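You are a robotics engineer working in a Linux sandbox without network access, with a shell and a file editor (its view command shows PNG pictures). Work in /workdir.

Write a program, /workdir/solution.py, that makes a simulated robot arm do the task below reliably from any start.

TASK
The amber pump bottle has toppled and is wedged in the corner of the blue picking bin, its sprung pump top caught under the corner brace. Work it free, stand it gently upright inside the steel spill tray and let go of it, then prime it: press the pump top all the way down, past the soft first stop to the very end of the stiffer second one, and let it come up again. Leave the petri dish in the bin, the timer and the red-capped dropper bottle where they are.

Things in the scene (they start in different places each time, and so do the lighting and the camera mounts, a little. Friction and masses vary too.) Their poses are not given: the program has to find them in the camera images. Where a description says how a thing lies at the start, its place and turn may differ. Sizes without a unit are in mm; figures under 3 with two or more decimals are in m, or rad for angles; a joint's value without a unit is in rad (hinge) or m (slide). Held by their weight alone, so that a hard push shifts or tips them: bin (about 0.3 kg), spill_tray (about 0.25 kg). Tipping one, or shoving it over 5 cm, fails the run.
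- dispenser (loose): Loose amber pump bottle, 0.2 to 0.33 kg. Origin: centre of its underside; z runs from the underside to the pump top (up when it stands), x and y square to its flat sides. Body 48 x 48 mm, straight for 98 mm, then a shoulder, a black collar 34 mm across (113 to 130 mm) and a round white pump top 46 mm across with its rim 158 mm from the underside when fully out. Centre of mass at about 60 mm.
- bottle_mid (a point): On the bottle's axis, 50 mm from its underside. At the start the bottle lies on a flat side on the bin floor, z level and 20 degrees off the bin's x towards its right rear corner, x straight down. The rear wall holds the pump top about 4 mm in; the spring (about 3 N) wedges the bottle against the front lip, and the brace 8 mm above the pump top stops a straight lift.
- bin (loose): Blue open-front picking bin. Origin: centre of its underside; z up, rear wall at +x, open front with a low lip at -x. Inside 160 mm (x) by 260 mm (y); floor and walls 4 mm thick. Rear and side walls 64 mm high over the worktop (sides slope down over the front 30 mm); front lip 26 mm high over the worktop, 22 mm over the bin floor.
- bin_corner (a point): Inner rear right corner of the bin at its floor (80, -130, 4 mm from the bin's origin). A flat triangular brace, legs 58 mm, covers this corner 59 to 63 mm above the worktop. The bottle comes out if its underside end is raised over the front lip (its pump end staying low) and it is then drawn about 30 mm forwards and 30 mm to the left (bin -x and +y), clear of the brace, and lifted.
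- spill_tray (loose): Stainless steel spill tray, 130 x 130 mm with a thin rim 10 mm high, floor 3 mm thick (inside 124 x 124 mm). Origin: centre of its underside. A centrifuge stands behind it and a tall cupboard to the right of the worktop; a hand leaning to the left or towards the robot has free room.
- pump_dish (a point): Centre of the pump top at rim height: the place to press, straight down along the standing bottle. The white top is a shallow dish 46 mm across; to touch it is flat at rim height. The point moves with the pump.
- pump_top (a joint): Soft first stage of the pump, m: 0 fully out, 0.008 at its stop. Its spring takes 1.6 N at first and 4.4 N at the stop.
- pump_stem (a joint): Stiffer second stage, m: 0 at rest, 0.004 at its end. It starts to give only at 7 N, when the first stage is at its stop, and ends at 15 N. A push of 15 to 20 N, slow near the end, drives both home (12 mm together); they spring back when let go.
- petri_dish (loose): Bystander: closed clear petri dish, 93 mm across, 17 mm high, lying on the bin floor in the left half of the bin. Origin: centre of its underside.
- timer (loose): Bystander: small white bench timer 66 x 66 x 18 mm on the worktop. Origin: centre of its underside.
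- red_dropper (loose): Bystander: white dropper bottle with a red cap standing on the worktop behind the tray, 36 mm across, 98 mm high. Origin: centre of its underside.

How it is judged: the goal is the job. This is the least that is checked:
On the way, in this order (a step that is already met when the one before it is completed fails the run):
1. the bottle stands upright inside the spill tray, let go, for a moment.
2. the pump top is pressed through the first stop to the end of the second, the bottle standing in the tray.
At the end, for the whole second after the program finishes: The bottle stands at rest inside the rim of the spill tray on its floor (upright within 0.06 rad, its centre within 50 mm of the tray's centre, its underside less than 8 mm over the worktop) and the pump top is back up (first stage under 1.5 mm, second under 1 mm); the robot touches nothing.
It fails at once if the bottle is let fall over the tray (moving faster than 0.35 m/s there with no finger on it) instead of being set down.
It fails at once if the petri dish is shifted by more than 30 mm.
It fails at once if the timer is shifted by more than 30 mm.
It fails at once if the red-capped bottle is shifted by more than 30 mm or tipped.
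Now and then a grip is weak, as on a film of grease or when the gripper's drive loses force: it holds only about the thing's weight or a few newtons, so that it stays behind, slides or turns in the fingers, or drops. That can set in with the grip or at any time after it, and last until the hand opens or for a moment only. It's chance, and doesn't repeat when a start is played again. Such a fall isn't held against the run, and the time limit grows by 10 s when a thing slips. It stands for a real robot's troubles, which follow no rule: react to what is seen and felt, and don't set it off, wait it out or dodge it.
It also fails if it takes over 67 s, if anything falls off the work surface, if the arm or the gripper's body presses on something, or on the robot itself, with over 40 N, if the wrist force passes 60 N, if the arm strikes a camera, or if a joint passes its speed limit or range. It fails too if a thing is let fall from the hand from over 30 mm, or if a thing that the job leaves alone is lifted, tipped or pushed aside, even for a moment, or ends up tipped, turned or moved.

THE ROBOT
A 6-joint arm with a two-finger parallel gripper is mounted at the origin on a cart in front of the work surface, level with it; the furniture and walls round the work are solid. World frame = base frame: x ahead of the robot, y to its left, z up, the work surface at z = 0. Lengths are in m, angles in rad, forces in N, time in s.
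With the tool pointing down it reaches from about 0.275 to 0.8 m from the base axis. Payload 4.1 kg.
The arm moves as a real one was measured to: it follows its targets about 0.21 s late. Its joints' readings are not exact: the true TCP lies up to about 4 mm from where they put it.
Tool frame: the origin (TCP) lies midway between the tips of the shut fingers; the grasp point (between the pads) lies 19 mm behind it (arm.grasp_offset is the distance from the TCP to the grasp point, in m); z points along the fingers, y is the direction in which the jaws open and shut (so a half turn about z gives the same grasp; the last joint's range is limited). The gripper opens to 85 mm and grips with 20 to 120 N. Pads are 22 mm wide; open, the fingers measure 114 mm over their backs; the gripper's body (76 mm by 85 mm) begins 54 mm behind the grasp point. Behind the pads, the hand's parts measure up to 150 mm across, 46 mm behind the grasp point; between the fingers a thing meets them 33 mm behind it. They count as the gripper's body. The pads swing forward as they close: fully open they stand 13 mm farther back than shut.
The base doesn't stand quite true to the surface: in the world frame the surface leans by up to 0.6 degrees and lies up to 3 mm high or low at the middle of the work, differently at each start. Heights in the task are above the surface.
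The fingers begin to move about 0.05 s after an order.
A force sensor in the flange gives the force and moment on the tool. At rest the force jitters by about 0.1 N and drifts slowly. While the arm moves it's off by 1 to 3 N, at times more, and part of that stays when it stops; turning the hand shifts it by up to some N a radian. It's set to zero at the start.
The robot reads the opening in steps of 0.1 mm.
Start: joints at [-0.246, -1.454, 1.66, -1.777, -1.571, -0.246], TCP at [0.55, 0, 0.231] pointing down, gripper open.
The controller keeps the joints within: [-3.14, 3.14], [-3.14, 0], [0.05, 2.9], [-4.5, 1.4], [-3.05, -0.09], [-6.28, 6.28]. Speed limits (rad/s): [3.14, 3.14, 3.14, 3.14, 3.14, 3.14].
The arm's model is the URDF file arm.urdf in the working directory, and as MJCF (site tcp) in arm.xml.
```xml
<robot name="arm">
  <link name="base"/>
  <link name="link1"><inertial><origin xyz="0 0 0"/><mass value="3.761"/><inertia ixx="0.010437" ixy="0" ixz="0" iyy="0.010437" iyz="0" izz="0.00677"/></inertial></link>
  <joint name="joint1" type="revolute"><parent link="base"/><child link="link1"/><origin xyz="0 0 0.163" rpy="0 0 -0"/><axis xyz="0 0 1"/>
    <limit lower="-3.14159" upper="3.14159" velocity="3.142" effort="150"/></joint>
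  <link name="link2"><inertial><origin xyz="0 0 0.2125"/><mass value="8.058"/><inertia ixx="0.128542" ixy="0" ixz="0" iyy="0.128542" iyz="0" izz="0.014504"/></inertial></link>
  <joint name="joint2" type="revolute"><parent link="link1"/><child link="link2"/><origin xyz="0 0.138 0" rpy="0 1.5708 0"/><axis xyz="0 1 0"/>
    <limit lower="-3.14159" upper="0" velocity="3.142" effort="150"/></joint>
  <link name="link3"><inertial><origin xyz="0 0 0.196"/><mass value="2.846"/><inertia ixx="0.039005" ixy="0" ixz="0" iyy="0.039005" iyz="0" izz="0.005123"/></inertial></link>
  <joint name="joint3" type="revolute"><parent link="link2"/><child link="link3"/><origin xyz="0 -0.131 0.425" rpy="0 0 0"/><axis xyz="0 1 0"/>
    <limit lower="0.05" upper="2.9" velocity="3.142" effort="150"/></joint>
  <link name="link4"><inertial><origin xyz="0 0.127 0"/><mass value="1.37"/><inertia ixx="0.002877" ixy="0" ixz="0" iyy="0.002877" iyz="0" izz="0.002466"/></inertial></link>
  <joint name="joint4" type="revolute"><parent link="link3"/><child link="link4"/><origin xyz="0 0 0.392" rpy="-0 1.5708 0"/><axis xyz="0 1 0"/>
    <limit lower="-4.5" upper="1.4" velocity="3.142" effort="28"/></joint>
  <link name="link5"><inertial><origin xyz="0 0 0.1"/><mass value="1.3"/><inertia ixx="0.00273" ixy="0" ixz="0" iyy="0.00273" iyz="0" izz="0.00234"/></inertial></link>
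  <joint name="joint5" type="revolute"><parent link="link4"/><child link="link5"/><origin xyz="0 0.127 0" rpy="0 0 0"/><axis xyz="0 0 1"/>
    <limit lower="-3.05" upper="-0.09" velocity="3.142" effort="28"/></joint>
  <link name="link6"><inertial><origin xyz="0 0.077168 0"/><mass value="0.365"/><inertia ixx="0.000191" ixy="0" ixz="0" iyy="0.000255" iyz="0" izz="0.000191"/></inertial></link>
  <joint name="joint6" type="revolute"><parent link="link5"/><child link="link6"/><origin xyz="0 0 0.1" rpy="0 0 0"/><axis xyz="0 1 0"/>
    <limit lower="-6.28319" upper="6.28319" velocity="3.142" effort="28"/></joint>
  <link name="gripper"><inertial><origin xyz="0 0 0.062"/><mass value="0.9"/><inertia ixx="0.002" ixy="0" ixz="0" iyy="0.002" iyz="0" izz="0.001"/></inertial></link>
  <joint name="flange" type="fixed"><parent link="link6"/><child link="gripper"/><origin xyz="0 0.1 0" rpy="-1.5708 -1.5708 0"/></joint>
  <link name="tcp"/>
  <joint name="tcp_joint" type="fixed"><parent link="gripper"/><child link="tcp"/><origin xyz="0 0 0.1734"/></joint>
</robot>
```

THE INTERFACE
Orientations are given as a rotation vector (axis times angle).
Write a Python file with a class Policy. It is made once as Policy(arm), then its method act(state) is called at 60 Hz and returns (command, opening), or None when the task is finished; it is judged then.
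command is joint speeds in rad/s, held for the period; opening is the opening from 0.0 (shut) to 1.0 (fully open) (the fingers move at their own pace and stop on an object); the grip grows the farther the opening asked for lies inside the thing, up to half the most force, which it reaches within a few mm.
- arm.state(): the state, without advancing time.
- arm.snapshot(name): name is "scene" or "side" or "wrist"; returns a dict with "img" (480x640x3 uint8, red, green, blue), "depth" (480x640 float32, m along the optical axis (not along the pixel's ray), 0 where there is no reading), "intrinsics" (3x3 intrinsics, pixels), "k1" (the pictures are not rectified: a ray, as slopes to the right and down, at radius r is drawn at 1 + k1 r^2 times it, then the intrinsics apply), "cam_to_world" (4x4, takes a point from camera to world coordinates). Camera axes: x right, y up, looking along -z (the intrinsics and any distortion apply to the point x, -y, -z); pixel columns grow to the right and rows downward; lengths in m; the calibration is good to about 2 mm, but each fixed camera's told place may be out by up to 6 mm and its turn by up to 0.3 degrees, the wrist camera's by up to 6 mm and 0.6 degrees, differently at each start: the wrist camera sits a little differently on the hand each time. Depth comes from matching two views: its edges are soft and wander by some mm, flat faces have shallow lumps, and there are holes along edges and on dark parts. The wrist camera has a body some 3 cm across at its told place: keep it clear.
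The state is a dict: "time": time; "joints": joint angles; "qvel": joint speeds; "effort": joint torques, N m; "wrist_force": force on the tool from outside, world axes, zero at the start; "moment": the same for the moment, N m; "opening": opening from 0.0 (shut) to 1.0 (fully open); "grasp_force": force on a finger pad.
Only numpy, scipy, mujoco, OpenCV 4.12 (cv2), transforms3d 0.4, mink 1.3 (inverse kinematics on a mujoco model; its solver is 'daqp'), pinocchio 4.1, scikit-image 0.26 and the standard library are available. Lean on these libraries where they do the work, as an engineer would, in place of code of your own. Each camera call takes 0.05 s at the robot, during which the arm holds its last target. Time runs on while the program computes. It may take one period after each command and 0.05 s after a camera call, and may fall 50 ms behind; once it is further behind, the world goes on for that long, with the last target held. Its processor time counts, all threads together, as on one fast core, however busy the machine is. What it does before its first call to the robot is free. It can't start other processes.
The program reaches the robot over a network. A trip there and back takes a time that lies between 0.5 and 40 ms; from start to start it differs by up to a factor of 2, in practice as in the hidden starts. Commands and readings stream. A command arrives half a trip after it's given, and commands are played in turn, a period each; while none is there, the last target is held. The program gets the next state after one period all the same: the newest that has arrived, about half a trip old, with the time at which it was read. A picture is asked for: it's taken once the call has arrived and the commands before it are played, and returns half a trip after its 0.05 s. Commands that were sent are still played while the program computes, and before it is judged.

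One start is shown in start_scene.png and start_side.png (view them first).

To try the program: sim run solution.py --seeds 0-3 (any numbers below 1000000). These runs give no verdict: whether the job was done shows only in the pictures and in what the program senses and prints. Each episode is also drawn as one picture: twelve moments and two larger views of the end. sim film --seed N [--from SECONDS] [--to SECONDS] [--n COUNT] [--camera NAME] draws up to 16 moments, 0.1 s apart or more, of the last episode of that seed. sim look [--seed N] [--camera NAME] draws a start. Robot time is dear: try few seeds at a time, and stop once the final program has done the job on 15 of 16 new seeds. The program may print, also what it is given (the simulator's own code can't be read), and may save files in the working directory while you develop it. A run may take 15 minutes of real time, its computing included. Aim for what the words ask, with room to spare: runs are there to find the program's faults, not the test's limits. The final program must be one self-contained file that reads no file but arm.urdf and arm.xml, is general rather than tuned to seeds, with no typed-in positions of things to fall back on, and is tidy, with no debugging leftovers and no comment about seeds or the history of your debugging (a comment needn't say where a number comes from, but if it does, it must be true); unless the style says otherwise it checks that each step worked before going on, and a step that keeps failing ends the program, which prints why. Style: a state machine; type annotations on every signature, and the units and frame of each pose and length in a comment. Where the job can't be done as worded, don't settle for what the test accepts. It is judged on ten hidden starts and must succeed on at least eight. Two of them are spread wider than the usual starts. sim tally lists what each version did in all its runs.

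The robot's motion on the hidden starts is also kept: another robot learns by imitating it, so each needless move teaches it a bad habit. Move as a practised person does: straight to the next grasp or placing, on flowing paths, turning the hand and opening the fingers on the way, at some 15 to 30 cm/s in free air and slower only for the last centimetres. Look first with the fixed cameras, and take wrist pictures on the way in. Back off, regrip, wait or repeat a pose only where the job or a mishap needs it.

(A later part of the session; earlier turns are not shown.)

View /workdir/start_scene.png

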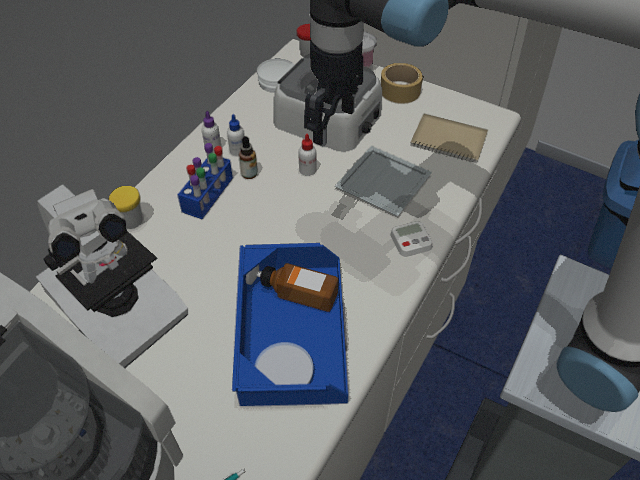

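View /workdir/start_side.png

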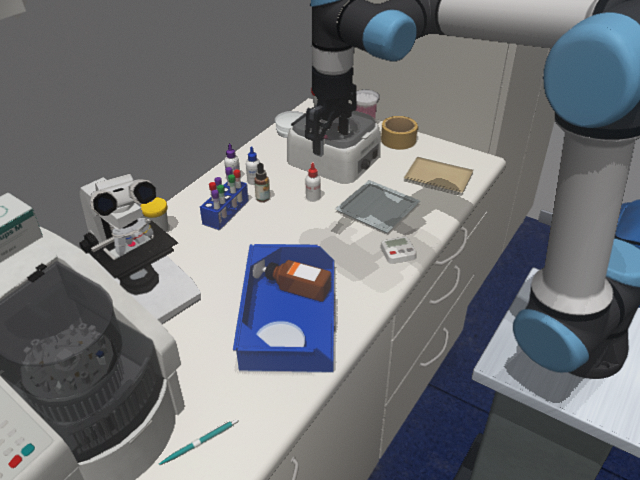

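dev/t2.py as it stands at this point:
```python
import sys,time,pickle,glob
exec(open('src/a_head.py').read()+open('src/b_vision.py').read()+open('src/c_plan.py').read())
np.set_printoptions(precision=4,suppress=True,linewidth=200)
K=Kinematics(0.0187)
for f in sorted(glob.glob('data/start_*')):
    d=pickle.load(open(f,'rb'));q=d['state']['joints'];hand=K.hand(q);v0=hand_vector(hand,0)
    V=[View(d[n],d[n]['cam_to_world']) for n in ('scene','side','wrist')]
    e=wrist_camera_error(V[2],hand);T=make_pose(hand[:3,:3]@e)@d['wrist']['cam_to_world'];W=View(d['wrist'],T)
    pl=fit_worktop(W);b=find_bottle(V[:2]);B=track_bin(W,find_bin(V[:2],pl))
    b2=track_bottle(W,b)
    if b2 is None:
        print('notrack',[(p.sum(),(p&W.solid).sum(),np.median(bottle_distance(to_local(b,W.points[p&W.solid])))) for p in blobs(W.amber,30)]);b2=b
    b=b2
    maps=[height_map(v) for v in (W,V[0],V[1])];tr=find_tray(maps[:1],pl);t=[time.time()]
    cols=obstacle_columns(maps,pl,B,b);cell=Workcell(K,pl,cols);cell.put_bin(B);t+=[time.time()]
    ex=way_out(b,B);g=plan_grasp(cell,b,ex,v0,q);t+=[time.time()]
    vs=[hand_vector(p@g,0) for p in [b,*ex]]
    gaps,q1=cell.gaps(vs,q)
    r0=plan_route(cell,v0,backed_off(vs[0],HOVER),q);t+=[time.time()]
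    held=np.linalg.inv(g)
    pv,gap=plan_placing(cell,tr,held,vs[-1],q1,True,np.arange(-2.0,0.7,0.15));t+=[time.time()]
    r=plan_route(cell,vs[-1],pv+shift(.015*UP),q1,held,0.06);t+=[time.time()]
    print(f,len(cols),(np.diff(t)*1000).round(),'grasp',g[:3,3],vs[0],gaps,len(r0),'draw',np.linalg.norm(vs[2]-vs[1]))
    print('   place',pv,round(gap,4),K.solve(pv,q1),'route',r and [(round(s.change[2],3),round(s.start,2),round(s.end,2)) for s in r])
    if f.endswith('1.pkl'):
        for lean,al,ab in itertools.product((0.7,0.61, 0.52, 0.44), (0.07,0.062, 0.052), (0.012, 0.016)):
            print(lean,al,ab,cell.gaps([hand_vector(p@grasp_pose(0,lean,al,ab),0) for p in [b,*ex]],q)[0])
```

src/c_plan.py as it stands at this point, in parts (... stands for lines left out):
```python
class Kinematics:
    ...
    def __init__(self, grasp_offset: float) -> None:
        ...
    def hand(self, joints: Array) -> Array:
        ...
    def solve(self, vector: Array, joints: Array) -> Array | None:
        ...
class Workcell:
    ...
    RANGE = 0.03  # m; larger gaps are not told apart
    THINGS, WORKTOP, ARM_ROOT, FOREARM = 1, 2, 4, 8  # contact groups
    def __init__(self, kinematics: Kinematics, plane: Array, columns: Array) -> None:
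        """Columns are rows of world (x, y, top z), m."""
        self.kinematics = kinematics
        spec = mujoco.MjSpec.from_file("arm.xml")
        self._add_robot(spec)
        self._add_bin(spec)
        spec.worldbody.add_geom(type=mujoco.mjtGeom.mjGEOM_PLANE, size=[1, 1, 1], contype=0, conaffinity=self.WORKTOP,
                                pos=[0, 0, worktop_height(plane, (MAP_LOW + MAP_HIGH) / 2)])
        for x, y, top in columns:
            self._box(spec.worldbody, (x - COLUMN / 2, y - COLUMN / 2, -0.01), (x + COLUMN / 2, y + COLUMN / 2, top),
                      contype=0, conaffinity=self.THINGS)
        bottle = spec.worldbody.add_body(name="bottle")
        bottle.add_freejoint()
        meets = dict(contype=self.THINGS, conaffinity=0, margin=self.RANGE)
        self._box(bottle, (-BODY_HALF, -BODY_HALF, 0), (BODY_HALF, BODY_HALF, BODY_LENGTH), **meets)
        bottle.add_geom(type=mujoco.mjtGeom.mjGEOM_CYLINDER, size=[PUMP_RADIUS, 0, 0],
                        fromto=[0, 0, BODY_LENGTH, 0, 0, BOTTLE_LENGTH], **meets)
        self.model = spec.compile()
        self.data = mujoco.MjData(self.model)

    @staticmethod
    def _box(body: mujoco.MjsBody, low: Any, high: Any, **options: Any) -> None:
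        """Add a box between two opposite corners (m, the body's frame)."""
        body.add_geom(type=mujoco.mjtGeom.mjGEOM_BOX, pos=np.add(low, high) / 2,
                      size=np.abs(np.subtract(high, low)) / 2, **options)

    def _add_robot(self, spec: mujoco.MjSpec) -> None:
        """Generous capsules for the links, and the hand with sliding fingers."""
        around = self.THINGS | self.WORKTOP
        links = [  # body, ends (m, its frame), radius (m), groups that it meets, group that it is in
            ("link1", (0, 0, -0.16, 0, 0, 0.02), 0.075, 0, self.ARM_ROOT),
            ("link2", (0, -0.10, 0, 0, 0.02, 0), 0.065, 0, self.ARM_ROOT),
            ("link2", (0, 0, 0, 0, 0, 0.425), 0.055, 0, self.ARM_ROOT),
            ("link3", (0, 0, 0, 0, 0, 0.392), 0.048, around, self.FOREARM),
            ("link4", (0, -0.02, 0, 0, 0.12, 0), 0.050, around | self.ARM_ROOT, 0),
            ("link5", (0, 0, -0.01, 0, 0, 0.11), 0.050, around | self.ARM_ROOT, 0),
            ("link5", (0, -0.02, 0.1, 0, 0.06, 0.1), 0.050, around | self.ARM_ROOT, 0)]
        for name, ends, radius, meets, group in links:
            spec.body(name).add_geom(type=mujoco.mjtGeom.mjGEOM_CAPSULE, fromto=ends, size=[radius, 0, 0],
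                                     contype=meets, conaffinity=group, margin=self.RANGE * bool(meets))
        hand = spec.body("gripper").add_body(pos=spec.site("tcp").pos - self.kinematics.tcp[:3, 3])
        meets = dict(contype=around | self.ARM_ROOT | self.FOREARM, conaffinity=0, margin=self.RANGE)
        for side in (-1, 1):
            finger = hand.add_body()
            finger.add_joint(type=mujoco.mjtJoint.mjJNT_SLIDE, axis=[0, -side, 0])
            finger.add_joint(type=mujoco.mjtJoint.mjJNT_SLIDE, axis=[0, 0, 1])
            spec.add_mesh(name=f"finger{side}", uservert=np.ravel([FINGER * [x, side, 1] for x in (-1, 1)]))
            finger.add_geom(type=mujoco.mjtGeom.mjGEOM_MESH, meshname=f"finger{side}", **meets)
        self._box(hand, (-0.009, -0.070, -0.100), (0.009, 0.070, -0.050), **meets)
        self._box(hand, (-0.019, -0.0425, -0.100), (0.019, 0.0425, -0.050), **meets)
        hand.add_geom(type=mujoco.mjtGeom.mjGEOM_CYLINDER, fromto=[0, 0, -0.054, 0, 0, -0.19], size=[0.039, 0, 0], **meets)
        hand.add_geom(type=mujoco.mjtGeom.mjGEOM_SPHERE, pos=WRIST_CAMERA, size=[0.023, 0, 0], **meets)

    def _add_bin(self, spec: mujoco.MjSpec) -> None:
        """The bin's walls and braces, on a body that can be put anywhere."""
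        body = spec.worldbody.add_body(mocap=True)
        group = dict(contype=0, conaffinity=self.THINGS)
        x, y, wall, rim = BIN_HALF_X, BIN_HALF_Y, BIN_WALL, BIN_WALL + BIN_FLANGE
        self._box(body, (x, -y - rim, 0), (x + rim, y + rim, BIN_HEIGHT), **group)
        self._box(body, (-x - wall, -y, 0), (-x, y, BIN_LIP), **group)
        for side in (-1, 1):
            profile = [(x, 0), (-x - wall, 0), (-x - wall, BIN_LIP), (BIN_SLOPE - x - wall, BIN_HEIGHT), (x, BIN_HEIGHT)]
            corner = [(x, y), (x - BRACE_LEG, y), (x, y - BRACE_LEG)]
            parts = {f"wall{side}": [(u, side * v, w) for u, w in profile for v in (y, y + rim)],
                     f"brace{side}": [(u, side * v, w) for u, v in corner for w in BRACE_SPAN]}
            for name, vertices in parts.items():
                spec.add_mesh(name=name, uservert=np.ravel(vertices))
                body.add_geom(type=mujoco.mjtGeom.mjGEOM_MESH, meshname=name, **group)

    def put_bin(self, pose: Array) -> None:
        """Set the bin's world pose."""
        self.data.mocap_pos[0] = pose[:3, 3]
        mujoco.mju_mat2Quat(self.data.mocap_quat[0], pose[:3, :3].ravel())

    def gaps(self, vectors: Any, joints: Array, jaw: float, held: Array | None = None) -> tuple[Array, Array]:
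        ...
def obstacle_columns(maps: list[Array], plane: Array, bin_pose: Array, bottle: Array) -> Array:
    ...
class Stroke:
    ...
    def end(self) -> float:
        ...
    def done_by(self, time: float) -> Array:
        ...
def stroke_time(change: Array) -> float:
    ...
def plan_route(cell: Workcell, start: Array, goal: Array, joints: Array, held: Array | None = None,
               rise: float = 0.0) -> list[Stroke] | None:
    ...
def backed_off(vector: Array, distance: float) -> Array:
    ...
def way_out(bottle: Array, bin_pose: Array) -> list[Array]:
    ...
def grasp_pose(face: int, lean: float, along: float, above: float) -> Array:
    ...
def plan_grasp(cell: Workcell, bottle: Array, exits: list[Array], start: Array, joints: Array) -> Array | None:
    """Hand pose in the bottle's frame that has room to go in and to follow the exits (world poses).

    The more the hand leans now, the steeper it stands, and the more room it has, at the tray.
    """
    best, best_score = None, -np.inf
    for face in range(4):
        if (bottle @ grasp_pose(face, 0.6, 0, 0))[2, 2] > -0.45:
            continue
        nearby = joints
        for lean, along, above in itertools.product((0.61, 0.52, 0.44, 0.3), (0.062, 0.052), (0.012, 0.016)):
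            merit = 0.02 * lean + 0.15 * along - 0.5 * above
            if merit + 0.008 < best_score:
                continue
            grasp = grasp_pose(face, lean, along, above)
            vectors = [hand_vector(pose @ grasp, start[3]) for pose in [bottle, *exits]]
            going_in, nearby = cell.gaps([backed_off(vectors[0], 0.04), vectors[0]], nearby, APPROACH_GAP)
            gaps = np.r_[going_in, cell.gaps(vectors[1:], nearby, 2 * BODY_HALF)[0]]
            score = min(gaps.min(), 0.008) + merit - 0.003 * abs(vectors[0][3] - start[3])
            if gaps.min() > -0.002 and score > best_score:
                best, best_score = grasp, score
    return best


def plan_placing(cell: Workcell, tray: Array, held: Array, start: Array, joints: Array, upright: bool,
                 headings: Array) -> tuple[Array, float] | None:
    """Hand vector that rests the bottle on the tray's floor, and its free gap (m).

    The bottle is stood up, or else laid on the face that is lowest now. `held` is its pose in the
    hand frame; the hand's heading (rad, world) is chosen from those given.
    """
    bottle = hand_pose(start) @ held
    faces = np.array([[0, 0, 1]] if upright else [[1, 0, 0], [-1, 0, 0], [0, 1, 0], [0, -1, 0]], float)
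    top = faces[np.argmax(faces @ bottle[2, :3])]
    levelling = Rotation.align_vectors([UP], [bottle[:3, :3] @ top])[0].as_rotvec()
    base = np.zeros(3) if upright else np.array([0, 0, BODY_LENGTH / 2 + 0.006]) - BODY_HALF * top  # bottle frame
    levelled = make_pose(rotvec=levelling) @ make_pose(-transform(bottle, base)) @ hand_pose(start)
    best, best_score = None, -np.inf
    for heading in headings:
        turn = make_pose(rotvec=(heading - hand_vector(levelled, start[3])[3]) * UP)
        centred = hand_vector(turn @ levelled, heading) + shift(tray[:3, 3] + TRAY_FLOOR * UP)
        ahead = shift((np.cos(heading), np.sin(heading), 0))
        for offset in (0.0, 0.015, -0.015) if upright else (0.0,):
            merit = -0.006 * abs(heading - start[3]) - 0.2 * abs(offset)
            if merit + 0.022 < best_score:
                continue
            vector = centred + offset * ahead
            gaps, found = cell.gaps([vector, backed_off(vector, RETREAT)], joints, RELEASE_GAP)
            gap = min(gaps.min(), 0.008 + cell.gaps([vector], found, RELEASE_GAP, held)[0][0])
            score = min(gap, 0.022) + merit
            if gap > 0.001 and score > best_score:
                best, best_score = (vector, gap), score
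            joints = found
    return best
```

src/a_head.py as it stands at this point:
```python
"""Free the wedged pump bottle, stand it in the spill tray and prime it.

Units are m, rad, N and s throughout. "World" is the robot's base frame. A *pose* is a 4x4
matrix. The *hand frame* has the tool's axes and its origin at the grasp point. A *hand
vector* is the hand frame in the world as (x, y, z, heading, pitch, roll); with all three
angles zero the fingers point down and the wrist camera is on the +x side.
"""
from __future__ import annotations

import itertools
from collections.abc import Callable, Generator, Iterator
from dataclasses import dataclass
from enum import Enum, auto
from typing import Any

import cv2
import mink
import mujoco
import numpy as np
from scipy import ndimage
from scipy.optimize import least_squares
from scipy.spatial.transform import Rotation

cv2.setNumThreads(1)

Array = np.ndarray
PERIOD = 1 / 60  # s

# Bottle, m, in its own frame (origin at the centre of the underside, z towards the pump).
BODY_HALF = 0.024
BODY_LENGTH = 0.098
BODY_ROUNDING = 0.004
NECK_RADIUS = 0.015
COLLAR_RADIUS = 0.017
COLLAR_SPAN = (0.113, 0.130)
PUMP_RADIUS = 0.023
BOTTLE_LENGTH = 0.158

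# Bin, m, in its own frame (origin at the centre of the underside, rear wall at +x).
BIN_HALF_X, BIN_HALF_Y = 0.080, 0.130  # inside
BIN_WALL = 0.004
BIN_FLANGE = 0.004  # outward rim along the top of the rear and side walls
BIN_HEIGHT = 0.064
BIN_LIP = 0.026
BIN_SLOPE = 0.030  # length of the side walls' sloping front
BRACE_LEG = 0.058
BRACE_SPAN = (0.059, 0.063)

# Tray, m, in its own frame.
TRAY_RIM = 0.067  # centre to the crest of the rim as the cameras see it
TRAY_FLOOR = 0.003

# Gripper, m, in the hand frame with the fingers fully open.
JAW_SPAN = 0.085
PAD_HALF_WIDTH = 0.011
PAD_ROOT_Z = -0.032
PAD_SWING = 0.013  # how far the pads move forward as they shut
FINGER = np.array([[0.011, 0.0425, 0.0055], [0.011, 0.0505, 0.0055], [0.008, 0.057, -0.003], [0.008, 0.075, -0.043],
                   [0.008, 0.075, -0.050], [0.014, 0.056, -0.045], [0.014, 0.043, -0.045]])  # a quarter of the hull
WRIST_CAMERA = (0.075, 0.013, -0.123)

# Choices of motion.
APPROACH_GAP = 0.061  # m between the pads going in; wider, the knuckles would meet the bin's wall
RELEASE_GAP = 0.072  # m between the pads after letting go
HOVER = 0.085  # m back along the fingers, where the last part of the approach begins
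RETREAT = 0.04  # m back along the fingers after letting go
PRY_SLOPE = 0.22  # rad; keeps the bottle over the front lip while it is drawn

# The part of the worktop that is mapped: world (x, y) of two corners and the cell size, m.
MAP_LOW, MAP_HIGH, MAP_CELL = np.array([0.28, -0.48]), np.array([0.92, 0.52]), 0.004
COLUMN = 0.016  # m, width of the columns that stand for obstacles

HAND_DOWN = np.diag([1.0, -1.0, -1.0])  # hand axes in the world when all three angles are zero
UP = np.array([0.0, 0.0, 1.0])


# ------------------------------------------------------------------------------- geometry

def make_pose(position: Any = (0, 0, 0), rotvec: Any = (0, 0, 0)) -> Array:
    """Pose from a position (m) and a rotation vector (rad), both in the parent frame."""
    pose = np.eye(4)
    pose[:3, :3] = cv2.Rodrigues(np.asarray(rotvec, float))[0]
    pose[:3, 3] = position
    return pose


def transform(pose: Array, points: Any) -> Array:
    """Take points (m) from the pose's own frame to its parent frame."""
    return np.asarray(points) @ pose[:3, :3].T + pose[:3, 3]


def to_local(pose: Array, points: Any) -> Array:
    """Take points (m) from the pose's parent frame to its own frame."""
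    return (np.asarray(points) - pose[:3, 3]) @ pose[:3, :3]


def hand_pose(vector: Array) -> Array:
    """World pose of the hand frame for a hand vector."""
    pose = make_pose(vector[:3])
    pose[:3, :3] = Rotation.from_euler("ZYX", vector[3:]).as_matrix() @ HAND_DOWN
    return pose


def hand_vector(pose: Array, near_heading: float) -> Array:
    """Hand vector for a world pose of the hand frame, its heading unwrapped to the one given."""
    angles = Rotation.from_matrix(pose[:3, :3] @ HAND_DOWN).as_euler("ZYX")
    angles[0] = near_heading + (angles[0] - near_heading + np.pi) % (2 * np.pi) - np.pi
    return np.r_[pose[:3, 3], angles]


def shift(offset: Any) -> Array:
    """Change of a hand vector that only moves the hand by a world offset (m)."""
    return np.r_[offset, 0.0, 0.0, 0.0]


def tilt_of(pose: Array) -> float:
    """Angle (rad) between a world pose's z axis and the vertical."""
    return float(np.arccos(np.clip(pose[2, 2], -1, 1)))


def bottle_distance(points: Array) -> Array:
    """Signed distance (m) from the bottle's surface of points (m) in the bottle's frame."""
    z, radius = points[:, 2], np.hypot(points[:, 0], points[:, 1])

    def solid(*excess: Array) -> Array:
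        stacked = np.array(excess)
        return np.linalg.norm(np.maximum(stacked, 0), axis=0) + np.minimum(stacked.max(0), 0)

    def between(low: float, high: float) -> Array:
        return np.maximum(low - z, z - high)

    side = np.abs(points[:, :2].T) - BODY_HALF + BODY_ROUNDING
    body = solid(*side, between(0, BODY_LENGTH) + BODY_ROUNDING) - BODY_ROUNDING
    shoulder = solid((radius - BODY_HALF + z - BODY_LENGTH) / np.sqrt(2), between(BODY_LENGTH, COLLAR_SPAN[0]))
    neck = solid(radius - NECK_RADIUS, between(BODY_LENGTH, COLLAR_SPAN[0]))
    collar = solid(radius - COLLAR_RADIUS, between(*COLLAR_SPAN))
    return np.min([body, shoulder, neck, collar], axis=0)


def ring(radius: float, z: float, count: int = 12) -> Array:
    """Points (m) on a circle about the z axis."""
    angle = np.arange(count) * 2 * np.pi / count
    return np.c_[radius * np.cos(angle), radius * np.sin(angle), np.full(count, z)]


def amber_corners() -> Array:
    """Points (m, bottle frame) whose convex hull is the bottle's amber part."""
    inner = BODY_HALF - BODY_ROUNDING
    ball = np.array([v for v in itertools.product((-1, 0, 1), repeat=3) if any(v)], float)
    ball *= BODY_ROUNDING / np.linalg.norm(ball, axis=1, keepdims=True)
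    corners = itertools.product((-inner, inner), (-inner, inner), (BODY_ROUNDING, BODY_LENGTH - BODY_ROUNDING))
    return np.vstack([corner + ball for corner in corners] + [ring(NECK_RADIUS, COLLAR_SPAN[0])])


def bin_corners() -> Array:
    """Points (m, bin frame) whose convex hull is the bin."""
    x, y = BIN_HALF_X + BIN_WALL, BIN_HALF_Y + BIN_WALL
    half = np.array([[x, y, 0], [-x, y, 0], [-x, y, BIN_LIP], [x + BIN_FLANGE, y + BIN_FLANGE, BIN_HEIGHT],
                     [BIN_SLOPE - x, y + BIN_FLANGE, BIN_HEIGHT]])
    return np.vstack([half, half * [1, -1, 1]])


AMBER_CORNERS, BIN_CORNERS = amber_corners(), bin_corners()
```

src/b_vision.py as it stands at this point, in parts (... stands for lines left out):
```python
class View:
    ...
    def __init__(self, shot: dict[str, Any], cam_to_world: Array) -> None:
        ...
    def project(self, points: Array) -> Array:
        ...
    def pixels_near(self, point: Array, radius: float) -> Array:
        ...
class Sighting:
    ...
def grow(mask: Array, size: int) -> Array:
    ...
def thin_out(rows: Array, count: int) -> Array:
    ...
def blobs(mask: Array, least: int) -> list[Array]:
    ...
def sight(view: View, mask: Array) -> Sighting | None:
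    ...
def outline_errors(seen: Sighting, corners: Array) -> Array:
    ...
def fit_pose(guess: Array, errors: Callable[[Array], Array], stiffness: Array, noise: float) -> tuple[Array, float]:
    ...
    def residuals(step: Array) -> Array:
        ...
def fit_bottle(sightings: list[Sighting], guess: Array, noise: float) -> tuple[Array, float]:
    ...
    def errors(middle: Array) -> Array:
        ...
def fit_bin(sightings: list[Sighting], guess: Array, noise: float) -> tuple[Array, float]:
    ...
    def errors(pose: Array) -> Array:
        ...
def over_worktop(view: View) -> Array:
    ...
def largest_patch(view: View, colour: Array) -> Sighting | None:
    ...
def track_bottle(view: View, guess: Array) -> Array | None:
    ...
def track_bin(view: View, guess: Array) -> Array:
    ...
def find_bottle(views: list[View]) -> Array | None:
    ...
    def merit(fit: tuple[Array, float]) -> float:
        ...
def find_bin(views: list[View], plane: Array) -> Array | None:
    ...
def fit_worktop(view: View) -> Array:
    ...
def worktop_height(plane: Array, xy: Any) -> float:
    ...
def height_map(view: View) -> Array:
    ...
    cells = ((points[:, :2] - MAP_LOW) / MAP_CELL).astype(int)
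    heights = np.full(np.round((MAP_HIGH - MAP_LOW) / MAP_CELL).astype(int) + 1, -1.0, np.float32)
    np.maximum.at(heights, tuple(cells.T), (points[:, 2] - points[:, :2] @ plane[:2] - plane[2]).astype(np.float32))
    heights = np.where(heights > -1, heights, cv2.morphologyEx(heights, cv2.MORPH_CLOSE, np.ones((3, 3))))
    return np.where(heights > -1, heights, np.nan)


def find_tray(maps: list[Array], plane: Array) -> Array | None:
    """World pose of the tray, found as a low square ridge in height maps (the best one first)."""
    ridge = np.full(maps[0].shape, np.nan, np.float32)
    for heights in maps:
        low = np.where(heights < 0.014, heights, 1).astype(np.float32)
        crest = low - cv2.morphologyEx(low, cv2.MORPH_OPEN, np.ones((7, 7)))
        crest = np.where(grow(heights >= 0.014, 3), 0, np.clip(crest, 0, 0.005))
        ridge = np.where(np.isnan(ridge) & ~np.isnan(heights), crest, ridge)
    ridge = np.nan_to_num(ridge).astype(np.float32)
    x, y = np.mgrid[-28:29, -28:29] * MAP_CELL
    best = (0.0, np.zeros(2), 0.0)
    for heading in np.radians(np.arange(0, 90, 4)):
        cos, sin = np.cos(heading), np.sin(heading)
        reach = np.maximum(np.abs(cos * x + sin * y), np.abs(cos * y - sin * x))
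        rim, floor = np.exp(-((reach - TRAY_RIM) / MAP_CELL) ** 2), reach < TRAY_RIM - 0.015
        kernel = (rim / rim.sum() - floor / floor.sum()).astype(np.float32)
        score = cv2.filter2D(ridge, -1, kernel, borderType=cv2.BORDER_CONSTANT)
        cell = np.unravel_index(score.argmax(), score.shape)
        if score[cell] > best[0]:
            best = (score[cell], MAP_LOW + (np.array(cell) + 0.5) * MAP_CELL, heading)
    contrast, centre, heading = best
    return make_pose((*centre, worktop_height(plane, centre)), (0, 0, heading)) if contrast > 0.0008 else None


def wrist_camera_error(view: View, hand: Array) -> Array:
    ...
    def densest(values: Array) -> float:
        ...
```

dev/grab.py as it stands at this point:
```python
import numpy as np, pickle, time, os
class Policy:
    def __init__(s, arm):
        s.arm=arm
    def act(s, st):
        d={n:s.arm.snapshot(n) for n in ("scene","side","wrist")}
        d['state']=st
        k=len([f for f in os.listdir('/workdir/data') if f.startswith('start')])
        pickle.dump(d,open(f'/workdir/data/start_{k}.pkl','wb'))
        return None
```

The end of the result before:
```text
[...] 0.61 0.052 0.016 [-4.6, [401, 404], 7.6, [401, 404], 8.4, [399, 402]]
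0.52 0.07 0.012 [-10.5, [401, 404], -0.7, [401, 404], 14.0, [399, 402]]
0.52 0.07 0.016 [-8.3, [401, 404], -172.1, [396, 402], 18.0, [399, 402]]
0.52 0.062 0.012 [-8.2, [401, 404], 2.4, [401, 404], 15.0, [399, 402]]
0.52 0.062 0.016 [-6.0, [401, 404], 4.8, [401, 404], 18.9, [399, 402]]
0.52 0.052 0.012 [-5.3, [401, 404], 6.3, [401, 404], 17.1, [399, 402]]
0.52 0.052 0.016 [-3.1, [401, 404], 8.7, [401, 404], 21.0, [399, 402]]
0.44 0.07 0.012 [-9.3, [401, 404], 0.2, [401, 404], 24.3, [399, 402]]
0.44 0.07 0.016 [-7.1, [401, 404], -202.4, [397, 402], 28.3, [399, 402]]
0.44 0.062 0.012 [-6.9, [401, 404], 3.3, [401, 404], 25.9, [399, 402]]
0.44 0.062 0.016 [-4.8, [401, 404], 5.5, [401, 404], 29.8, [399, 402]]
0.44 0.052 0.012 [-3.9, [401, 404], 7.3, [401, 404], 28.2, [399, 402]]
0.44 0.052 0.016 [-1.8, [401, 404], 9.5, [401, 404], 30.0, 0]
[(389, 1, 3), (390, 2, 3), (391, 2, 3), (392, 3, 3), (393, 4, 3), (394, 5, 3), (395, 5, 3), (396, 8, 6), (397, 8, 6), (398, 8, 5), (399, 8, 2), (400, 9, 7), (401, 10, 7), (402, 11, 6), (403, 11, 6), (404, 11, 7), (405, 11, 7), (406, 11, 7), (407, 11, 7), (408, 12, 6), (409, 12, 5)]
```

```bash
cd /workdir; python - <<'E'
s=open('src/c_plan.py').read()
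# hull helper in place of boxes on the moving side
s=s.replace('''    def _add_robot(self''','''    @staticmethod
    def _hull(spec: mujoco.MjSpec, body: mujoco.MjsBody, vertices: Any, **options: Any) -> None:
        """Add the convex hull of points (m, the body's frame)."""
        mesh = spec.add_mesh(name=f"hull{len(spec.meshes)}", uservert=np.ravel(vertices))
        body.add_geom(type=mujoco.mjtGeom.mjGEOM_MESH, meshname=mesh.name, **options)

    def _add_robot(self''')
s=s.replace('''        self._box(bottle, (-BODY_HALF, -BODY_HALF, 0), (BODY_HALF, BODY_HALF, BODY_LENGTH), **meets)
''','''        self._hull(spec, bottle, AMBER_CORNERS, **meets)
''')
s=s.replace('''            spec.add_mesh(name=f"finger{side}", uservert=np.ravel([FINGER * [x, side, 1] for x in (-1, 1)]))
            finger.add_geom(type=mujoco.mjtGeom.mjGEOM_MESH, meshname=f"finger{side}", **meets)
        self._box(hand, (-0.009, -0.070, -0.100), (0.009, 0.070, -0.050), **meets)
        self._box(hand, (-0.019, -0.0425, -0.100), (0.019, 0.0425, -0.050), **meets)
''','''            self._hull(spec, finger, [FINGER * [x, side, 1] for x in (-1, 1)], **meets)
        for x, y in ((0.009, 0.070), (0.019, 0.0425)):
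            self._hull(spec, hand, list(itertools.product((-x, x), (-y, y), (-0.100, -0.050))), **meets)
''')
a=s.index("            parts = {f");b=s.index("    def put_bin")
s=s[:a]+'''            self._hull(spec, body, [(u, side * v, w) for u, w in profile for v in (y, y + rim)], **group)
            self._hull(spec, body, [(u, side * v, w) for u, v in corner for w in BRACE_SPAN], **group)

'''+s[b:]
a=s.index("        for lean, along, above in");b=s.index("def plan_placing")
s=s[:a]+'''        for lean, along, above in itertools.product((0.61, 0.52, 0.44, 0.3), (0.06, 0.052, 0.045), (0.012, 0.017)):
            merit = 0.03 * lean + 0.12 * along - 0.3 * above
            if merit + 0.005 < best_score:
                continue
            grasp = grasp_pose(face, lean, along, above)
            vectors = [hand_vector(pose @ grasp, start[3]) for pose in [bottle, *exits]]
            going_in, nearby = cell.gaps([backed_off(vectors[0], back) for back in (0.05, NARROWING)], nearby, APPROACH_GAP)
            gap = min(*going_in, *cell.gaps(vectors[:1], nearby, ARRIVAL_GAP)[0],
                      *cell.gaps(vectors[1:], nearby, 2 * BODY_HALF)[0])
            score = min(gap, 0.005) + 2 * min(gap - 0.002, 0) + merit - 0.003 * abs(vectors[0][3] - start[3])
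            if gap > -0.004 and score > best_score:
                best, best_score = grasp, score
    return best


'''+s[b:]
open('src/c_plan.py','w').write(s)
s=open('src/a_head.py').read()
s=s.replace("APPROACH_GAP = 0.061  # m between the pads going in; wider, the knuckles would meet the bin's wall\n","""APPROACH_GAP = 0.064  # m between the pads going in
ARRIVAL_GAP = 0.053  # m between the pads on arrival; wider, a knuckle would meet the bin's wall
NARROWING = 0.016  # m, the last part of the approach, over which the one gap becomes the other
""")
open('src/a_head.py','w').write(s)
E
cat > src/d_policy.py <<'E'

# --------------------------------------------------------------------------- state machine

class State(Enum):
    """The steps of the job."""
    SURVEY = auto()  # find the things from the start pose
    REACH = auto()  # go to the bottle
    GRIP = auto()
    FREE = auto()  # raise the underside over the lip and draw the pump from under the brace
    CARRY = auto()  # lift, turn upright and bring over the tray
    SET_DOWN = auto()
    RELEASE = auto()  # let go and go over the pump
    PRESS = auto()
    CONFIRM = auto()
    LAY_DOWN = auto()  # after a slip: lay a bottle that cannot be stood up in the tray
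    RECOVER = auto()  # after a mishap: open, get clear and find the bottle again
    DONE = auto()


class Mishap(Exception):
    """A step did not work, but the job can be taken up again."""


class GiveUp(Exception):
    """The job cannot be finished."""


Step = Generator[None, None, State]  # yields once per control period and returns the next state


class Policy:
    """Runs the state machine and turns its hand vectors into joint speeds."""
    MAX_MISHAPS = 5
    MAX_JOINT_SPEED = 2.4  # rad/s
    MAX_FORCE = 30.0  # N at the wrist
    LAG = 0.21  # s by which the arm follows

    def __init__(self, arm: Any) -> None:
        self.arm = arm
        self.kinematics = Kinematics(arm.grasp_offset)
        self.reading: dict[str, Any] = arm.state()
        self.joints = np.array(self.reading["joints"])  # rad, the target that the commands add up to
        self.rest = hand_vector(self.kinematics.hand(self.joints), 0.0)  # the target without the strokes
        self.home = self.rest.copy()
        self.strokes: list[Stroke] = []
        self.clock = 0.0  # s of commands given
        self.jaw = JAW_SPAN  # m, the opening asked for
        self.forces: list[Array] = []  # N, world, one for each period
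        self.mount = np.eye(4)  # the wrist camera as told, in the hand frame
        self.mount_error = np.eye(4)  # its correction, in the hand frame
        self.plane = np.zeros(3)
        self.cell: Workcell
        self.bottle, self.bin, self.tray = np.eye(4), np.eye(4), np.eye(4)  # world poses
        self.held: Array | None = None  # the bottle's pose in the hand frame while it is gripped
        self.placing = np.zeros(6)  # hand vector that rests the held bottle in the tray
        self.upright = True  # whether the held bottle is to be stood up or laid down
        self.machine = self.run()

    def act(self, state: dict[str, Any]) -> tuple[Array, float] | None:
        """One control period: joint speeds (rad/s) and the opening (0 to 1), or None at the end."""
        self.reading = state
        self.forces.append(np.array(state["wrist_force"]))
        try:
            next(self.machine)
        except StopIteration:
            return None
        self.clock += PERIOD
        for stroke in self.strokes:
            if stroke.end <= self.clock:
                self.rest = self.rest + stroke.change
        self.strokes = [stroke for stroke in self.strokes if stroke.end > self.clock]
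        wanted = self.kinematics.solve(self.target, self.joints)
        if wanted is None:
            print("stopped: the path left the arm's reach")
            return None
        speeds = (wanted - self.joints) / PERIOD
        speeds /= max(1.0, np.abs(speeds).max() / self.MAX_JOINT_SPEED)
        self.joints = self.joints + speeds * PERIOD
        return speeds, self.jaw / JAW_SPAN

    def run(self) -> Iterator[None]:
        """Go from state to state; a mishap leads to RECOVER, and too many of them end the job."""
        steps: dict[State, Callable[[], Step]] = {
            State.SURVEY: self.survey, State.REACH: self.reach, State.GRIP: self.grip, State.FREE: self.free,
            State.CARRY: self.carry, State.SET_DOWN: self.set_down, State.RELEASE: self.release,
            State.PRESS: self.press, State.CONFIRM: self.confirm, State.LAY_DOWN: self.lay_down,
            State.RECOVER: self.recover}
        state, mishaps = State.SURVEY, 0
        while state is not State.DONE:
            try:
                state = yield from steps[state]()
            except Mishap as mishap:
                mishaps += 1
                print(f"{self.reading['time']:.1f} s, {state.name}: {mishap}")
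                if mishaps > self.MAX_MISHAPS:
                    print("stopped: too many mishaps")
                    return
                state = State.RECOVER
            except GiveUp as reason:
                print(f"stopped in {state.name}: {reason}")
                return
        print(f"done at {self.reading['time']:.1f} s")

    # Motion.

    @property
    def target(self) -> Array:
        """The hand vector asked for now."""
        return self.rest + sum(stroke.done_by(self.clock) for stroke in self.strokes)

    @property
    def goal(self) -> Array:
        """The hand vector at which the strokes will end."""
        return self.rest + sum(stroke.change for stroke in self.strokes)

    @property
    def time_left(self) -> float:
        """Seconds until the strokes end."""
        return max((stroke.end - self.clock for stroke in self.strokes), default=0.0)

    @property
    def hand(self) -> Array:
        """World pose of the hand frame by the joints' readings."""
        return self.kinematics.hand(self.reading["joints"])

    @property
    def opening(self) -> float:
        """Gap between the pads, m."""
        return self.reading["opening"] * JAW_SPAN

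    def force(self, periods: int = 3) -> Array:
        """Mean wrist force (N, world) over the last periods."""
        return np.mean(self.forces[-periods:], axis=0)

    def move(self, vector: Array, duration: float | None = None, delay: float = 0.0) -> None:
        """Add a stroke that moves the goal to a hand vector."""
        change = vector - self.goal
        self.strokes.append(Stroke(change, self.clock + delay, duration or stroke_time(change)))

    def travel(self, vector: Array, rise: float = 0.0) -> None:
        """Add the strokes of a free path from the goal to a hand vector."""
        route = plan_route(self.cell, self.goal, vector, self.joints, self.held, rise)
        if route is None:
            raise GiveUp("no free path")
        self.strokes += [Stroke(stroke.change, self.clock + stroke.start, stroke.duration) for stroke in route]

    def halt(self) -> None:
        """Drop the strokes, slowing to rest over a short way."""
        speed = sum((stroke.done_by(self.clock + PERIOD) - stroke.done_by(self.clock) for stroke in self.strokes),
                    np.zeros(6)) / PERIOD
        self.rest = self.target
        self.strokes = [Stroke(speed * 0.3 / 1.875, self.clock - 0.15, 0.3)]
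        self.rest = self.rest - self.strokes[0].change / 2

    def tick(self) -> Iterator[None]:
        """Let one period pass, watching the force and the grip."""
        yield
        if np.linalg.norm(self.force()) > self.MAX_FORCE:
            self.rest, self.strokes = hand_vector(self.hand, self.rest[3]), []
            yield from itertools.repeat(None, 15)
            raise Mishap("the hand ran into something")
        if self.held is not None and self.opening < 2 * BODY_HALF - 0.008:
            raise Mishap("the bottle slipped out of the fingers")

    def wait(self, seconds: float) -> Iterator[None]:
        """Let the strokes play for a time (s)."""
        for _ in range(round(seconds / PERIOD)):
            yield from self.tick()

    def flow(self, overlap: float) -> Iterator[None]:
        """Let the strokes play until only an overlap (s) of them is left."""
        yield from self.wait(self.time_left - overlap)

    # Looking.

    def wrist_view(self) -> tuple[View, Array]:
        """A wrist picture and the world pose of the hand frame when it was taken."""
        shot = self.arm.snapshot("wrist")
        hand = shot["cam_to_world"] @ np.linalg.inv(self.mount)
        return View(shot, hand @ self.mount_error @ self.mount), hand

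    def fixed_views(self) -> list[View]:
        """Pictures from both fixed cameras."""
        shots = [self.arm.snapshot(name) for name in ("scene", "side")]
        return [View(shot, shot["cam_to_world"]) for shot in shots]

    def check_hold(self) -> float:
        """Measure the bottle's pose in the hand; returns by how much (m) its ends have moved."""
        view, hand = self.wrist_view()
        bottle = track_bottle(view, hand @ self.held)
        if bottle is None:
            bottle = track_turned_bottle(view, hand, self.held)
        if bottle is None:
            raise Mishap("the bottle is not to be seen in the hand")
        before, self.held, self.bottle = self.held, between_pads(np.linalg.inv(hand) @ bottle), bottle
        ends = np.outer((0, BODY_LENGTH), UP)
        return float(np.linalg.norm(transform(self.held, ends) - transform(before, ends), axis=1).max())

    def stands_in_tray(self) -> bool:
        """Whether the bottle, as last seen, stands on the tray's floor."""
        underside = to_local(self.tray, self.bottle[:3, 3])
        return tilt_of(self.bottle) < 0.09 and np.abs(underside[:2]).max() < 0.04 and underside[2] < 0.012

    # States.

    def survey(self) -> Step:
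        """Find the worktop, the bin, the bottle, the tray and the obstacles."""
        fixed = self.fixed_views()
        shot, hand = self.arm.snapshot("wrist"), self.hand
        self.mount = np.linalg.inv(hand) @ shot["cam_to_world"]
        self.mount_error = make_pose(wrist_camera_error(View(shot, shot["cam_to_world"]), hand))
        wrist = View(shot, hand @ self.mount_error @ self.mount)
        self.plane = fit_worktop(wrist)
        bottle, bin_pose = find_bottle(fixed), find_bin(fixed, self.plane)
        if bottle is None or bin_pose is None:
            raise GiveUp("the fixed cameras do not show the bottle and the bin")
        closer = track_bottle(wrist, bottle)
        self.bottle, self.bin = bottle if closer is None else closer, track_bin(wrist, bin_pose)
        heights = height_map(wrist)
        tray = find_tray(heights, self.plane)
        for offset in ((-0.02, -0.14, 0.03), (0.12, -0.08, 0.03)):  # m, world
            if tray is None:
                self.move(self.home + shift(offset))
                yield from self.flow(0.0)
                heights = np.fmax(heights, height_map(self.wrist_view()[0]))
                tray = find_tray(heights, self.plane)
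        if tray is None:
            raise GiveUp("the tray was not found")
        self.tray = tray
        maps = [heights] + [height_map(view) for view in fixed]
        self.cell = Workcell(self.kinematics, self.plane, obstacle_columns(maps, self.plane, self.bin, self.bottle))
        return State.REACH

    def grasp_vector(self) -> Array:
        """Hand vector of the best grasp on the bottle where it was last seen."""
        self.cell.put_bin(self.bin)
        grasp = plan_grasp(self.cell, self.bottle, way_out(self.bottle, self.bin), self.goal, self.joints)
        if grasp is None:
            raise Mishap("there is no room to grasp the bottle")
        return hand_vector(self.bottle @ grasp, self.goal[3])

    def reach(self) -> Step:
        """Go to the bottle, measure it closely on the way in and put the fingers round it."""
        self.travel(backed_off(self.grasp_vector(), HOVER))
        self.jaw = JAW_SPAN
        yield from self.flow(0.35)
        view, _ = self.wrist_view()
        bottle = track_bottle(view, self.bottle)
        if bottle is None:
            raise Mishap("the bottle is not where it was seen")
        self.bottle, self.bin = bottle, track_bin(view, self.bin)
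        self.jaw = APPROACH_GAP
        yield from self.tick()
        grasp = self.grasp_vector()
        aside = backed_off(grasp, HOVER) - self.goal
        aligning = stroke_time(aside)
        self.move(self.goal + aside, aligning)
        self.move(grasp, 1.1, delay=max(aligning - 0.55, 0.0))
        deadline = self.clock + self.time_left + 2 * self.LAG
        while (left := np.linalg.norm(self.hand[:3, 3] - grasp[:3])) > 0.002 and self.clock < deadline:
            self.jaw = float(np.interp(left, (0.006, 0.006 + NARROWING), (ARRIVAL_GAP, APPROACH_GAP)))
            yield from self.tick()
        if left > 0.006:
            raise Mishap("the hand did not get to the bottle")
        return State.GRIP

    def grip(self) -> Step:
        """Close the fingers and feel that they are on the body's flat sides."""
        self.jaw = BODY_HALF
        for _ in range(40):
            yield from self.tick()
            if self.reading["grasp_force"] > 35:
                break
        if abs(self.opening - 2 * BODY_HALF) > 0.005:
            raise Mishap(f"the fingers closed to {self.opening * 1000:.0f} mm, which is not the bottle's body")
        self.held, self.upright = between_pads(np.linalg.inv(self.hand) @ self.bottle), True
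        return State.FREE

    def free(self) -> Step:
        """Raise the underside over the lip, see that it came along, and draw the bottle clear."""
        exits = way_out(hand_pose(self.goal) @ self.held, self.bin)
        if exits:
            raised, drawn = (hand_vector(pose @ np.linalg.inv(self.held), self.goal[3]) for pose in exits)
            self.move(raised, 0.8)
            yield from self.flow(0.05)
            if self.check_hold() > 0.006:
                raise Mishap("the bottle stayed behind")
            self.move(drawn, 0.7)
            yield from self.tick()
        return State.CARRY

    def choose_placing(self, headings: Array) -> bool:
        """Plan where the hand is to rest the bottle, trying the given headings (rad, world)."""
        found = plan_placing(self.cell, self.tray, self.held, self.goal, self.joints, self.upright, headings)
        if found is not None:
            self.placing = found[0]
        return found is not None

    def carry(self) -> Step:
        """Lift the bottle, turning it upright on the way to the tray."""
        if not self.choose_placing(PLACING_HEADINGS):
            return State.LAY_DOWN
        yield from self.flow(0.3)
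        self.travel(self.placing + shift(TOUCH_HEIGHT * UP), rise=0.05)
        yield from self.flow(0.5)
        return State.SET_DOWN

    def lay_down(self) -> Step:
        """Take a bottle that has turned too far in the fingers to lie in the tray."""
        self.upright = False
        if not self.choose_placing(self.goal[3] + np.linspace(-1.5, 1.5, 13)):
            raise GiveUp("there is no room to put the bottle down")
        self.travel(self.placing + shift(TOUCH_HEIGHT * UP), rise=0.01)
        yield from self.flow(0.3)
        return State.SET_DOWN

    def set_down(self) -> Step:
        """Correct for the bottle's pose in the hand, then lower it until the tray bears it."""
        self.check_hold()
        if not self.choose_placing(self.placing[3:4]):
            return State.LAY_DOWN
        self.move(self.placing + shift(TOUCH_HEIGHT * UP), 0.5)
        yield from self.flow(0.2)
        lowest = self.placing[2] - 0.008
        bias = None
        while self.target[2] > lowest:
            self.rest = self.rest - shift(0.010 * PERIOD * UP)
            yield from self.tick()
            if self.time_left == 0 and bias is None:
                bias = self.force(6)[2]
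            if bias is not None and self.force()[2] - bias > 4.0:
                break
        self.rest[2] = self.hand[2, 3]
        yield from self.wait(0.1)
        self.check_hold()
        if not self.stands_in_tray():
            raise Mishap("the bottle does not stand in the tray")
        return State.RELEASE

    def release(self) -> Step:
        """Let go, draw back and swing over the pump, seeing on the way that the bottle stands."""
        self.held, self.jaw = None, RELEASE_GAP
        for _ in range(40):
            yield from self.tick()
            if self.opening > 2 * BODY_HALF + 0.008:
                break
        over = np.r_[transform(self.bottle, BOTTLE_LENGTH * UP) + (0.02 + self.arm.grasp_offset) * UP, self.goal[3], 0, 0]
        back = backed_off(self.goal, RETREAT) - self.goal
        rise = shift((over[2] + 0.01 - self.goal[2] - back[2]) * UP)
        self.move(self.goal + back, 0.6)
        self.move(self.goal + rise, 1.1, delay=0.15)
        self.move(over, 1.4, delay=0.45)
        yield from self.wait(0.95)
        self.jaw = 0.0
        view, _ = self.wrist_view()
        bottle = track_bottle(view, self.bottle)
        if bottle is None:
            raise Mishap("the bottle is not where it was put")
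        self.bottle = bottle
        if not self.stands_in_tray():
            raise Mishap("the bottle does not stand in the tray")
        return State.PRESS

    def press(self) -> Step:
        """Press the pump home with the shut fingers and let it come up."""
        dish = transform(self.bottle, BODY_LENGTH * UP) + (BOTTLE_LENGTH - BODY_LENGTH) * UP
        touch = np.r_[dish + self.arm.grasp_offset * UP, self.goal[3], 0, 0]
        self.move(touch + shift(0.006 * UP), self.time_left + 0.25)
        yield from self.flow(0.0)
        yield from self.wait(0.2)
        bias = self.force(6)[2]
        while (push := self.force()[2] - bias) < 19 and self.target[2] > touch[2] - 0.025:
            self.rest = self.rest - shift(np.interp(push, (5, 12), (0.010, 0.003)) * PERIOD * UP)
            yield
        for _ in range(30):
            yield
        self.move(touch + shift(0.04 * UP), 1.0)
        for _ in range(70):
            yield
        return State.CONFIRM

    def confirm(self) -> Step:
        """See that the bottle still stands in the tray."""
        view, _ = self.wrist_view()
        self.fixed_views()
        yield
        return State.DONE

    def recover(self) -> Step:
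        raise GiveUp("todo")
        yield
E
cat >> src/b_vision.py <<'E'

def track_turned_bottle(view: View, hand: Array, held: Array) -> Array | None:
    """World pose of a bottle that has swung about the jaws' axis from its pose in the hand frame."""
    for swing in (0.4, -0.4, -0.8, -1.2, 0.8):
        bottle = track_bottle(view, hand @ make_pose(rotvec=(0, swing, 0)) @ held)
        if bottle is not None:
            return bottle
    return None


def between_pads(held: Array) -> Array:
    """A bottle pose in the hand frame, centred and squared as the shut pads make it."""
    jaw_axis = held[:3, np.argmax(np.abs(held[1, :2]))]
    square = Rotation.align_vectors([[0, np.sign(jaw_axis[1]), 0]], [jaw_axis])[0].as_rotvec()
    squared = make_pose(rotvec=square) @ held
    squared[1, 3] = 0.0
    return squared

E
python - <<'E'
s=open('/workdir/src/b_vision.py').read()
a=s.index("def find_tray");b=s.index("    x, y = np.mgrid[-28")
s=s[:a]+'''def find_tray(heights: Array, plane: Array) -> Array | None:
    """World pose of the tray, found as a low square ridge in a height map."""
    low = np.where(heights < 0.014, heights, 1).astype(np.float32)
    ridge = np.clip(low - cv2.morphologyEx(low, cv2.MORPH_OPEN, np.ones((7, 7))), 0, 0.005)
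    ridge[grow(heights >= 0.014, 3) | np.isnan(heights)] = 0
'''+s[b:]
s=s.replace("contrast > 0.0008","contrast > 0.0013")
open('/workdir/src/b_vision.py','w').write(s)
s=open('/workdir/src/a_head.py').read()
s=s.replace("PRY_SLOPE =","TOUCH_HEIGHT = 0.008  # m over the tray's floor, from where the bottle is lowered by feel\nPLACING_HEADINGS = np.arange(-2.0, 0.7, 0.15)  # rad, world: the hand leans to the left or towards the robot\nPRY_SLOPE =")
open('/workdir/src/a_head.py','w').write(s)
E
cat > dev/logwrap.py <<'E'


import pickle, os, time as _time
_Base = Policy
class _Arm:
    def __init__(s, arm, log): s._a=arm; s._l=log; s.grasp_offset=arm.grasp_offset
    def state(s): return s._a.state()
    def snapshot(s, n):
        d=s._a.snapshot(n); p=s.p
        s._l['shots'].append((n,p.reading['time'],d,None if p.held is None else p.held.copy(),p.bottle.copy(),p.bin.copy())); return d
class Policy(_Base):
    def __init__(s, arm):
        s.log={'shots':[],'ticks':[],'ev':[]}
        a=_Arm(arm,s.log); a.p=s
        super().__init__(a)
        for n in "survey reach grip free carry set_down release press confirm lay_down recover".split():
            def w(f=getattr(s,n),n=n):
                s.log['ev'].append((n,s.reading['time'],len(s.log['ticks']))); return f()
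            setattr(s,n,w)
    def check_hold(s):
        r=super().check_hold(); print('  hold',round(s.reading['time'],2),round(r*1000,1),'tilt',round(tilt_of(s.bottle),3),to_local(s.tray,s.bottle[:3,3]).round(4)); return r
    def act(s, st):
        t=_time.process_time()
        try: r=super().act(st)
        except Exception:
            import traceback; traceback.print_exc(); r=None
        s.log['ticks'].append((st,s.target,s.joints,s.jaw,_time.process_time()-t))
        if r is None:
            s.log.update(mount=s.mount,err=s.mount_error,tray=s.tray,plane=s.plane,placing=s.placing,bottle=s.bottle)
            k=len([f for f in os.listdir('/workdir/data') if f.startswith('run')])
            print('log',k,[(n,round(t,1)) for n,t,_ in s.log['ev']],'placing',s.placing.round(3))
            pickle.dump(s.log,open(f'/workdir/data/run_{k}.pkl','wb'))
        return r
E
cat > build.sh <<'E'
cd /workdir; cat src/a_head.py src/b_vision.py src/c_plan.py src/d_policy.py > solution.py; cat solution.py dev/logwrap.py > dev/logged.py
E
sed -i 's/find_tray(maps\[:1\],pl)/find_tray(maps[0],pl)/; s/cell.gaps(vs,q)/cell.gaps(vs,q,.053)/; /f.endswith/,$d' dev/t2.py
OMP_NUM_THREADS=1 python dev/t2.py;  sh build.sh; sim run dev/logged.py --seeds 1
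```

```text
data/start_0.pkl 377 [16. 38.  6. 19. 56.] grasp [-0.017  0.     0.045] [ 0.4444  0.1035  0.0467 -0.726   0.6243 -0.0031] [0.0016 0.0106 0.0116] 1 draw 0.04676377930310756
   place [ 0.4982 -0.1658  0.0458 -0.8    -0.9608 -0.    ] 0.0229 [-0.4347 -0.929   2.4684 -4.0385 -1.8679  0.2157] route [(np.float64(0.085), 0.0, np.float64(0.75)), (np.float64(0.0), np.float64(0.41), np.float64(2.37)), (np.float64(-0.097), np.float64(2.09), np.float64(2.89))]
data/start_1.pkl 388 [17. 34.  6. 39. 33.] grasp [-0.017  0.     0.045] [ 0.5492 -0.0025  0.044  -0.078   0.538  -0.0082] [0.002  0.0105 0.0239] 1 draw 0.047476431932054225
   place [ 0.485  -0.1812  0.048  -0.05   -1.0508 -0.    ] 0.0284 [-1.0124 -0.8849  2.5982 -4.0686 -0.7783 -0.6196] route [(np.float64(0.11), 0.0, np.float64(0.86)), (np.float64(0.0), np.float64(0.47), np.float64(2.43)), (np.float64(-0.116), np.float64(2.12), np.float64(3.0))]
notrack [(np.int64(923), np.int64(757), np.float64(-0.0024207947190571302))]
data/start_2.pkl 424 [19. 20.  6. 18. 56.] grasp [-0.012  0.     0.045] [ 0.4752  0.1277  0.045  -0.7612  0.619  -0.1185] [0.0047 0.0127 0.0115] 1 draw 0.050470859304972866
   place [ 0.5176 -0.1454  0.05   -0.8    -0.9608 -0.    ] 0.03 [-0.3565 -0.9435  2.4208 -3.9603 -1.9302  0.2657] route [(np.float64(0.06), 0.0, np.float64(0.65)), (np.float64(0.0), np.float64(0.36), np.float64(2.32)), (np.float64(-0.066), np.float64(2.08), np.float64(2.76))]
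data/start_3.pkl 370 [17. 34.  6. 28. 57.] grasp [-0.017  0.     0.045] [ 0.4975  0.1674  0.0419 -0.2858  0.5297  0.012 ] [0.0026 0.0115 0.0249] 1 draw 0.04577111808166727
   place [ 0.6133 -0.0746  0.0428 -0.2    -1.0508 -0.    ] 0.0223 [-0.4207 -0.8196  2.3036 -4.0949 -1.3796 -0.111 ] route [(np.float64(0.085), 0.0, np.float64(0.75)), (np.float64(0.0), np.float64(0.41), np.float64(2.37)), (np.float64(-0.095), np.float64(2.1), np.float64(2.89))]
seed 1: ran (16.26 s, 0.23 s of it while the program computed)
  peaks (forces smoothed over 0.04 s; joint_speed as a share of its limit): {'wrist_N': 25.87, 'joint_speed': 0.72}
  printed:
      hold 3.38 1.0 tilt 1.734 [0.0079 0.1814 0.0508]
      hold 6.19 0.3 tilt 0.041 [-0.0004  0.002   0.0938]
      hold 7.69 0.7 tilt 0.016 [-0.0001 -0.0007  0.0029]
    done at 14.9 s
    log 0 [('survey', 0.0), ('reach', 0.0), ('grip', 2.5), ('free', 2.6), ('carry', 3.5), ('set_down', 6.2), ('release', 7.7), ('press', 8.9), ('confirm', 14.7)] placing [ 0.484 -0.181  0.049 -0.05  -1.039  0.   ]
seed 1 drawn, picture: /workdir/pics/film_9_1.png
1 run
Traceback (most recent call last):
  File "/workdir/dev/t2.py", line 21, in <module>
    pv,gap=plan_placing(cell,tr,held,vs[-1],q1,True,np.arange(-2.0,0.7,0.15));t+=[time.time()]
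    ^^^^^^
TypeError: cannot unpack non-iterable NoneType object
```

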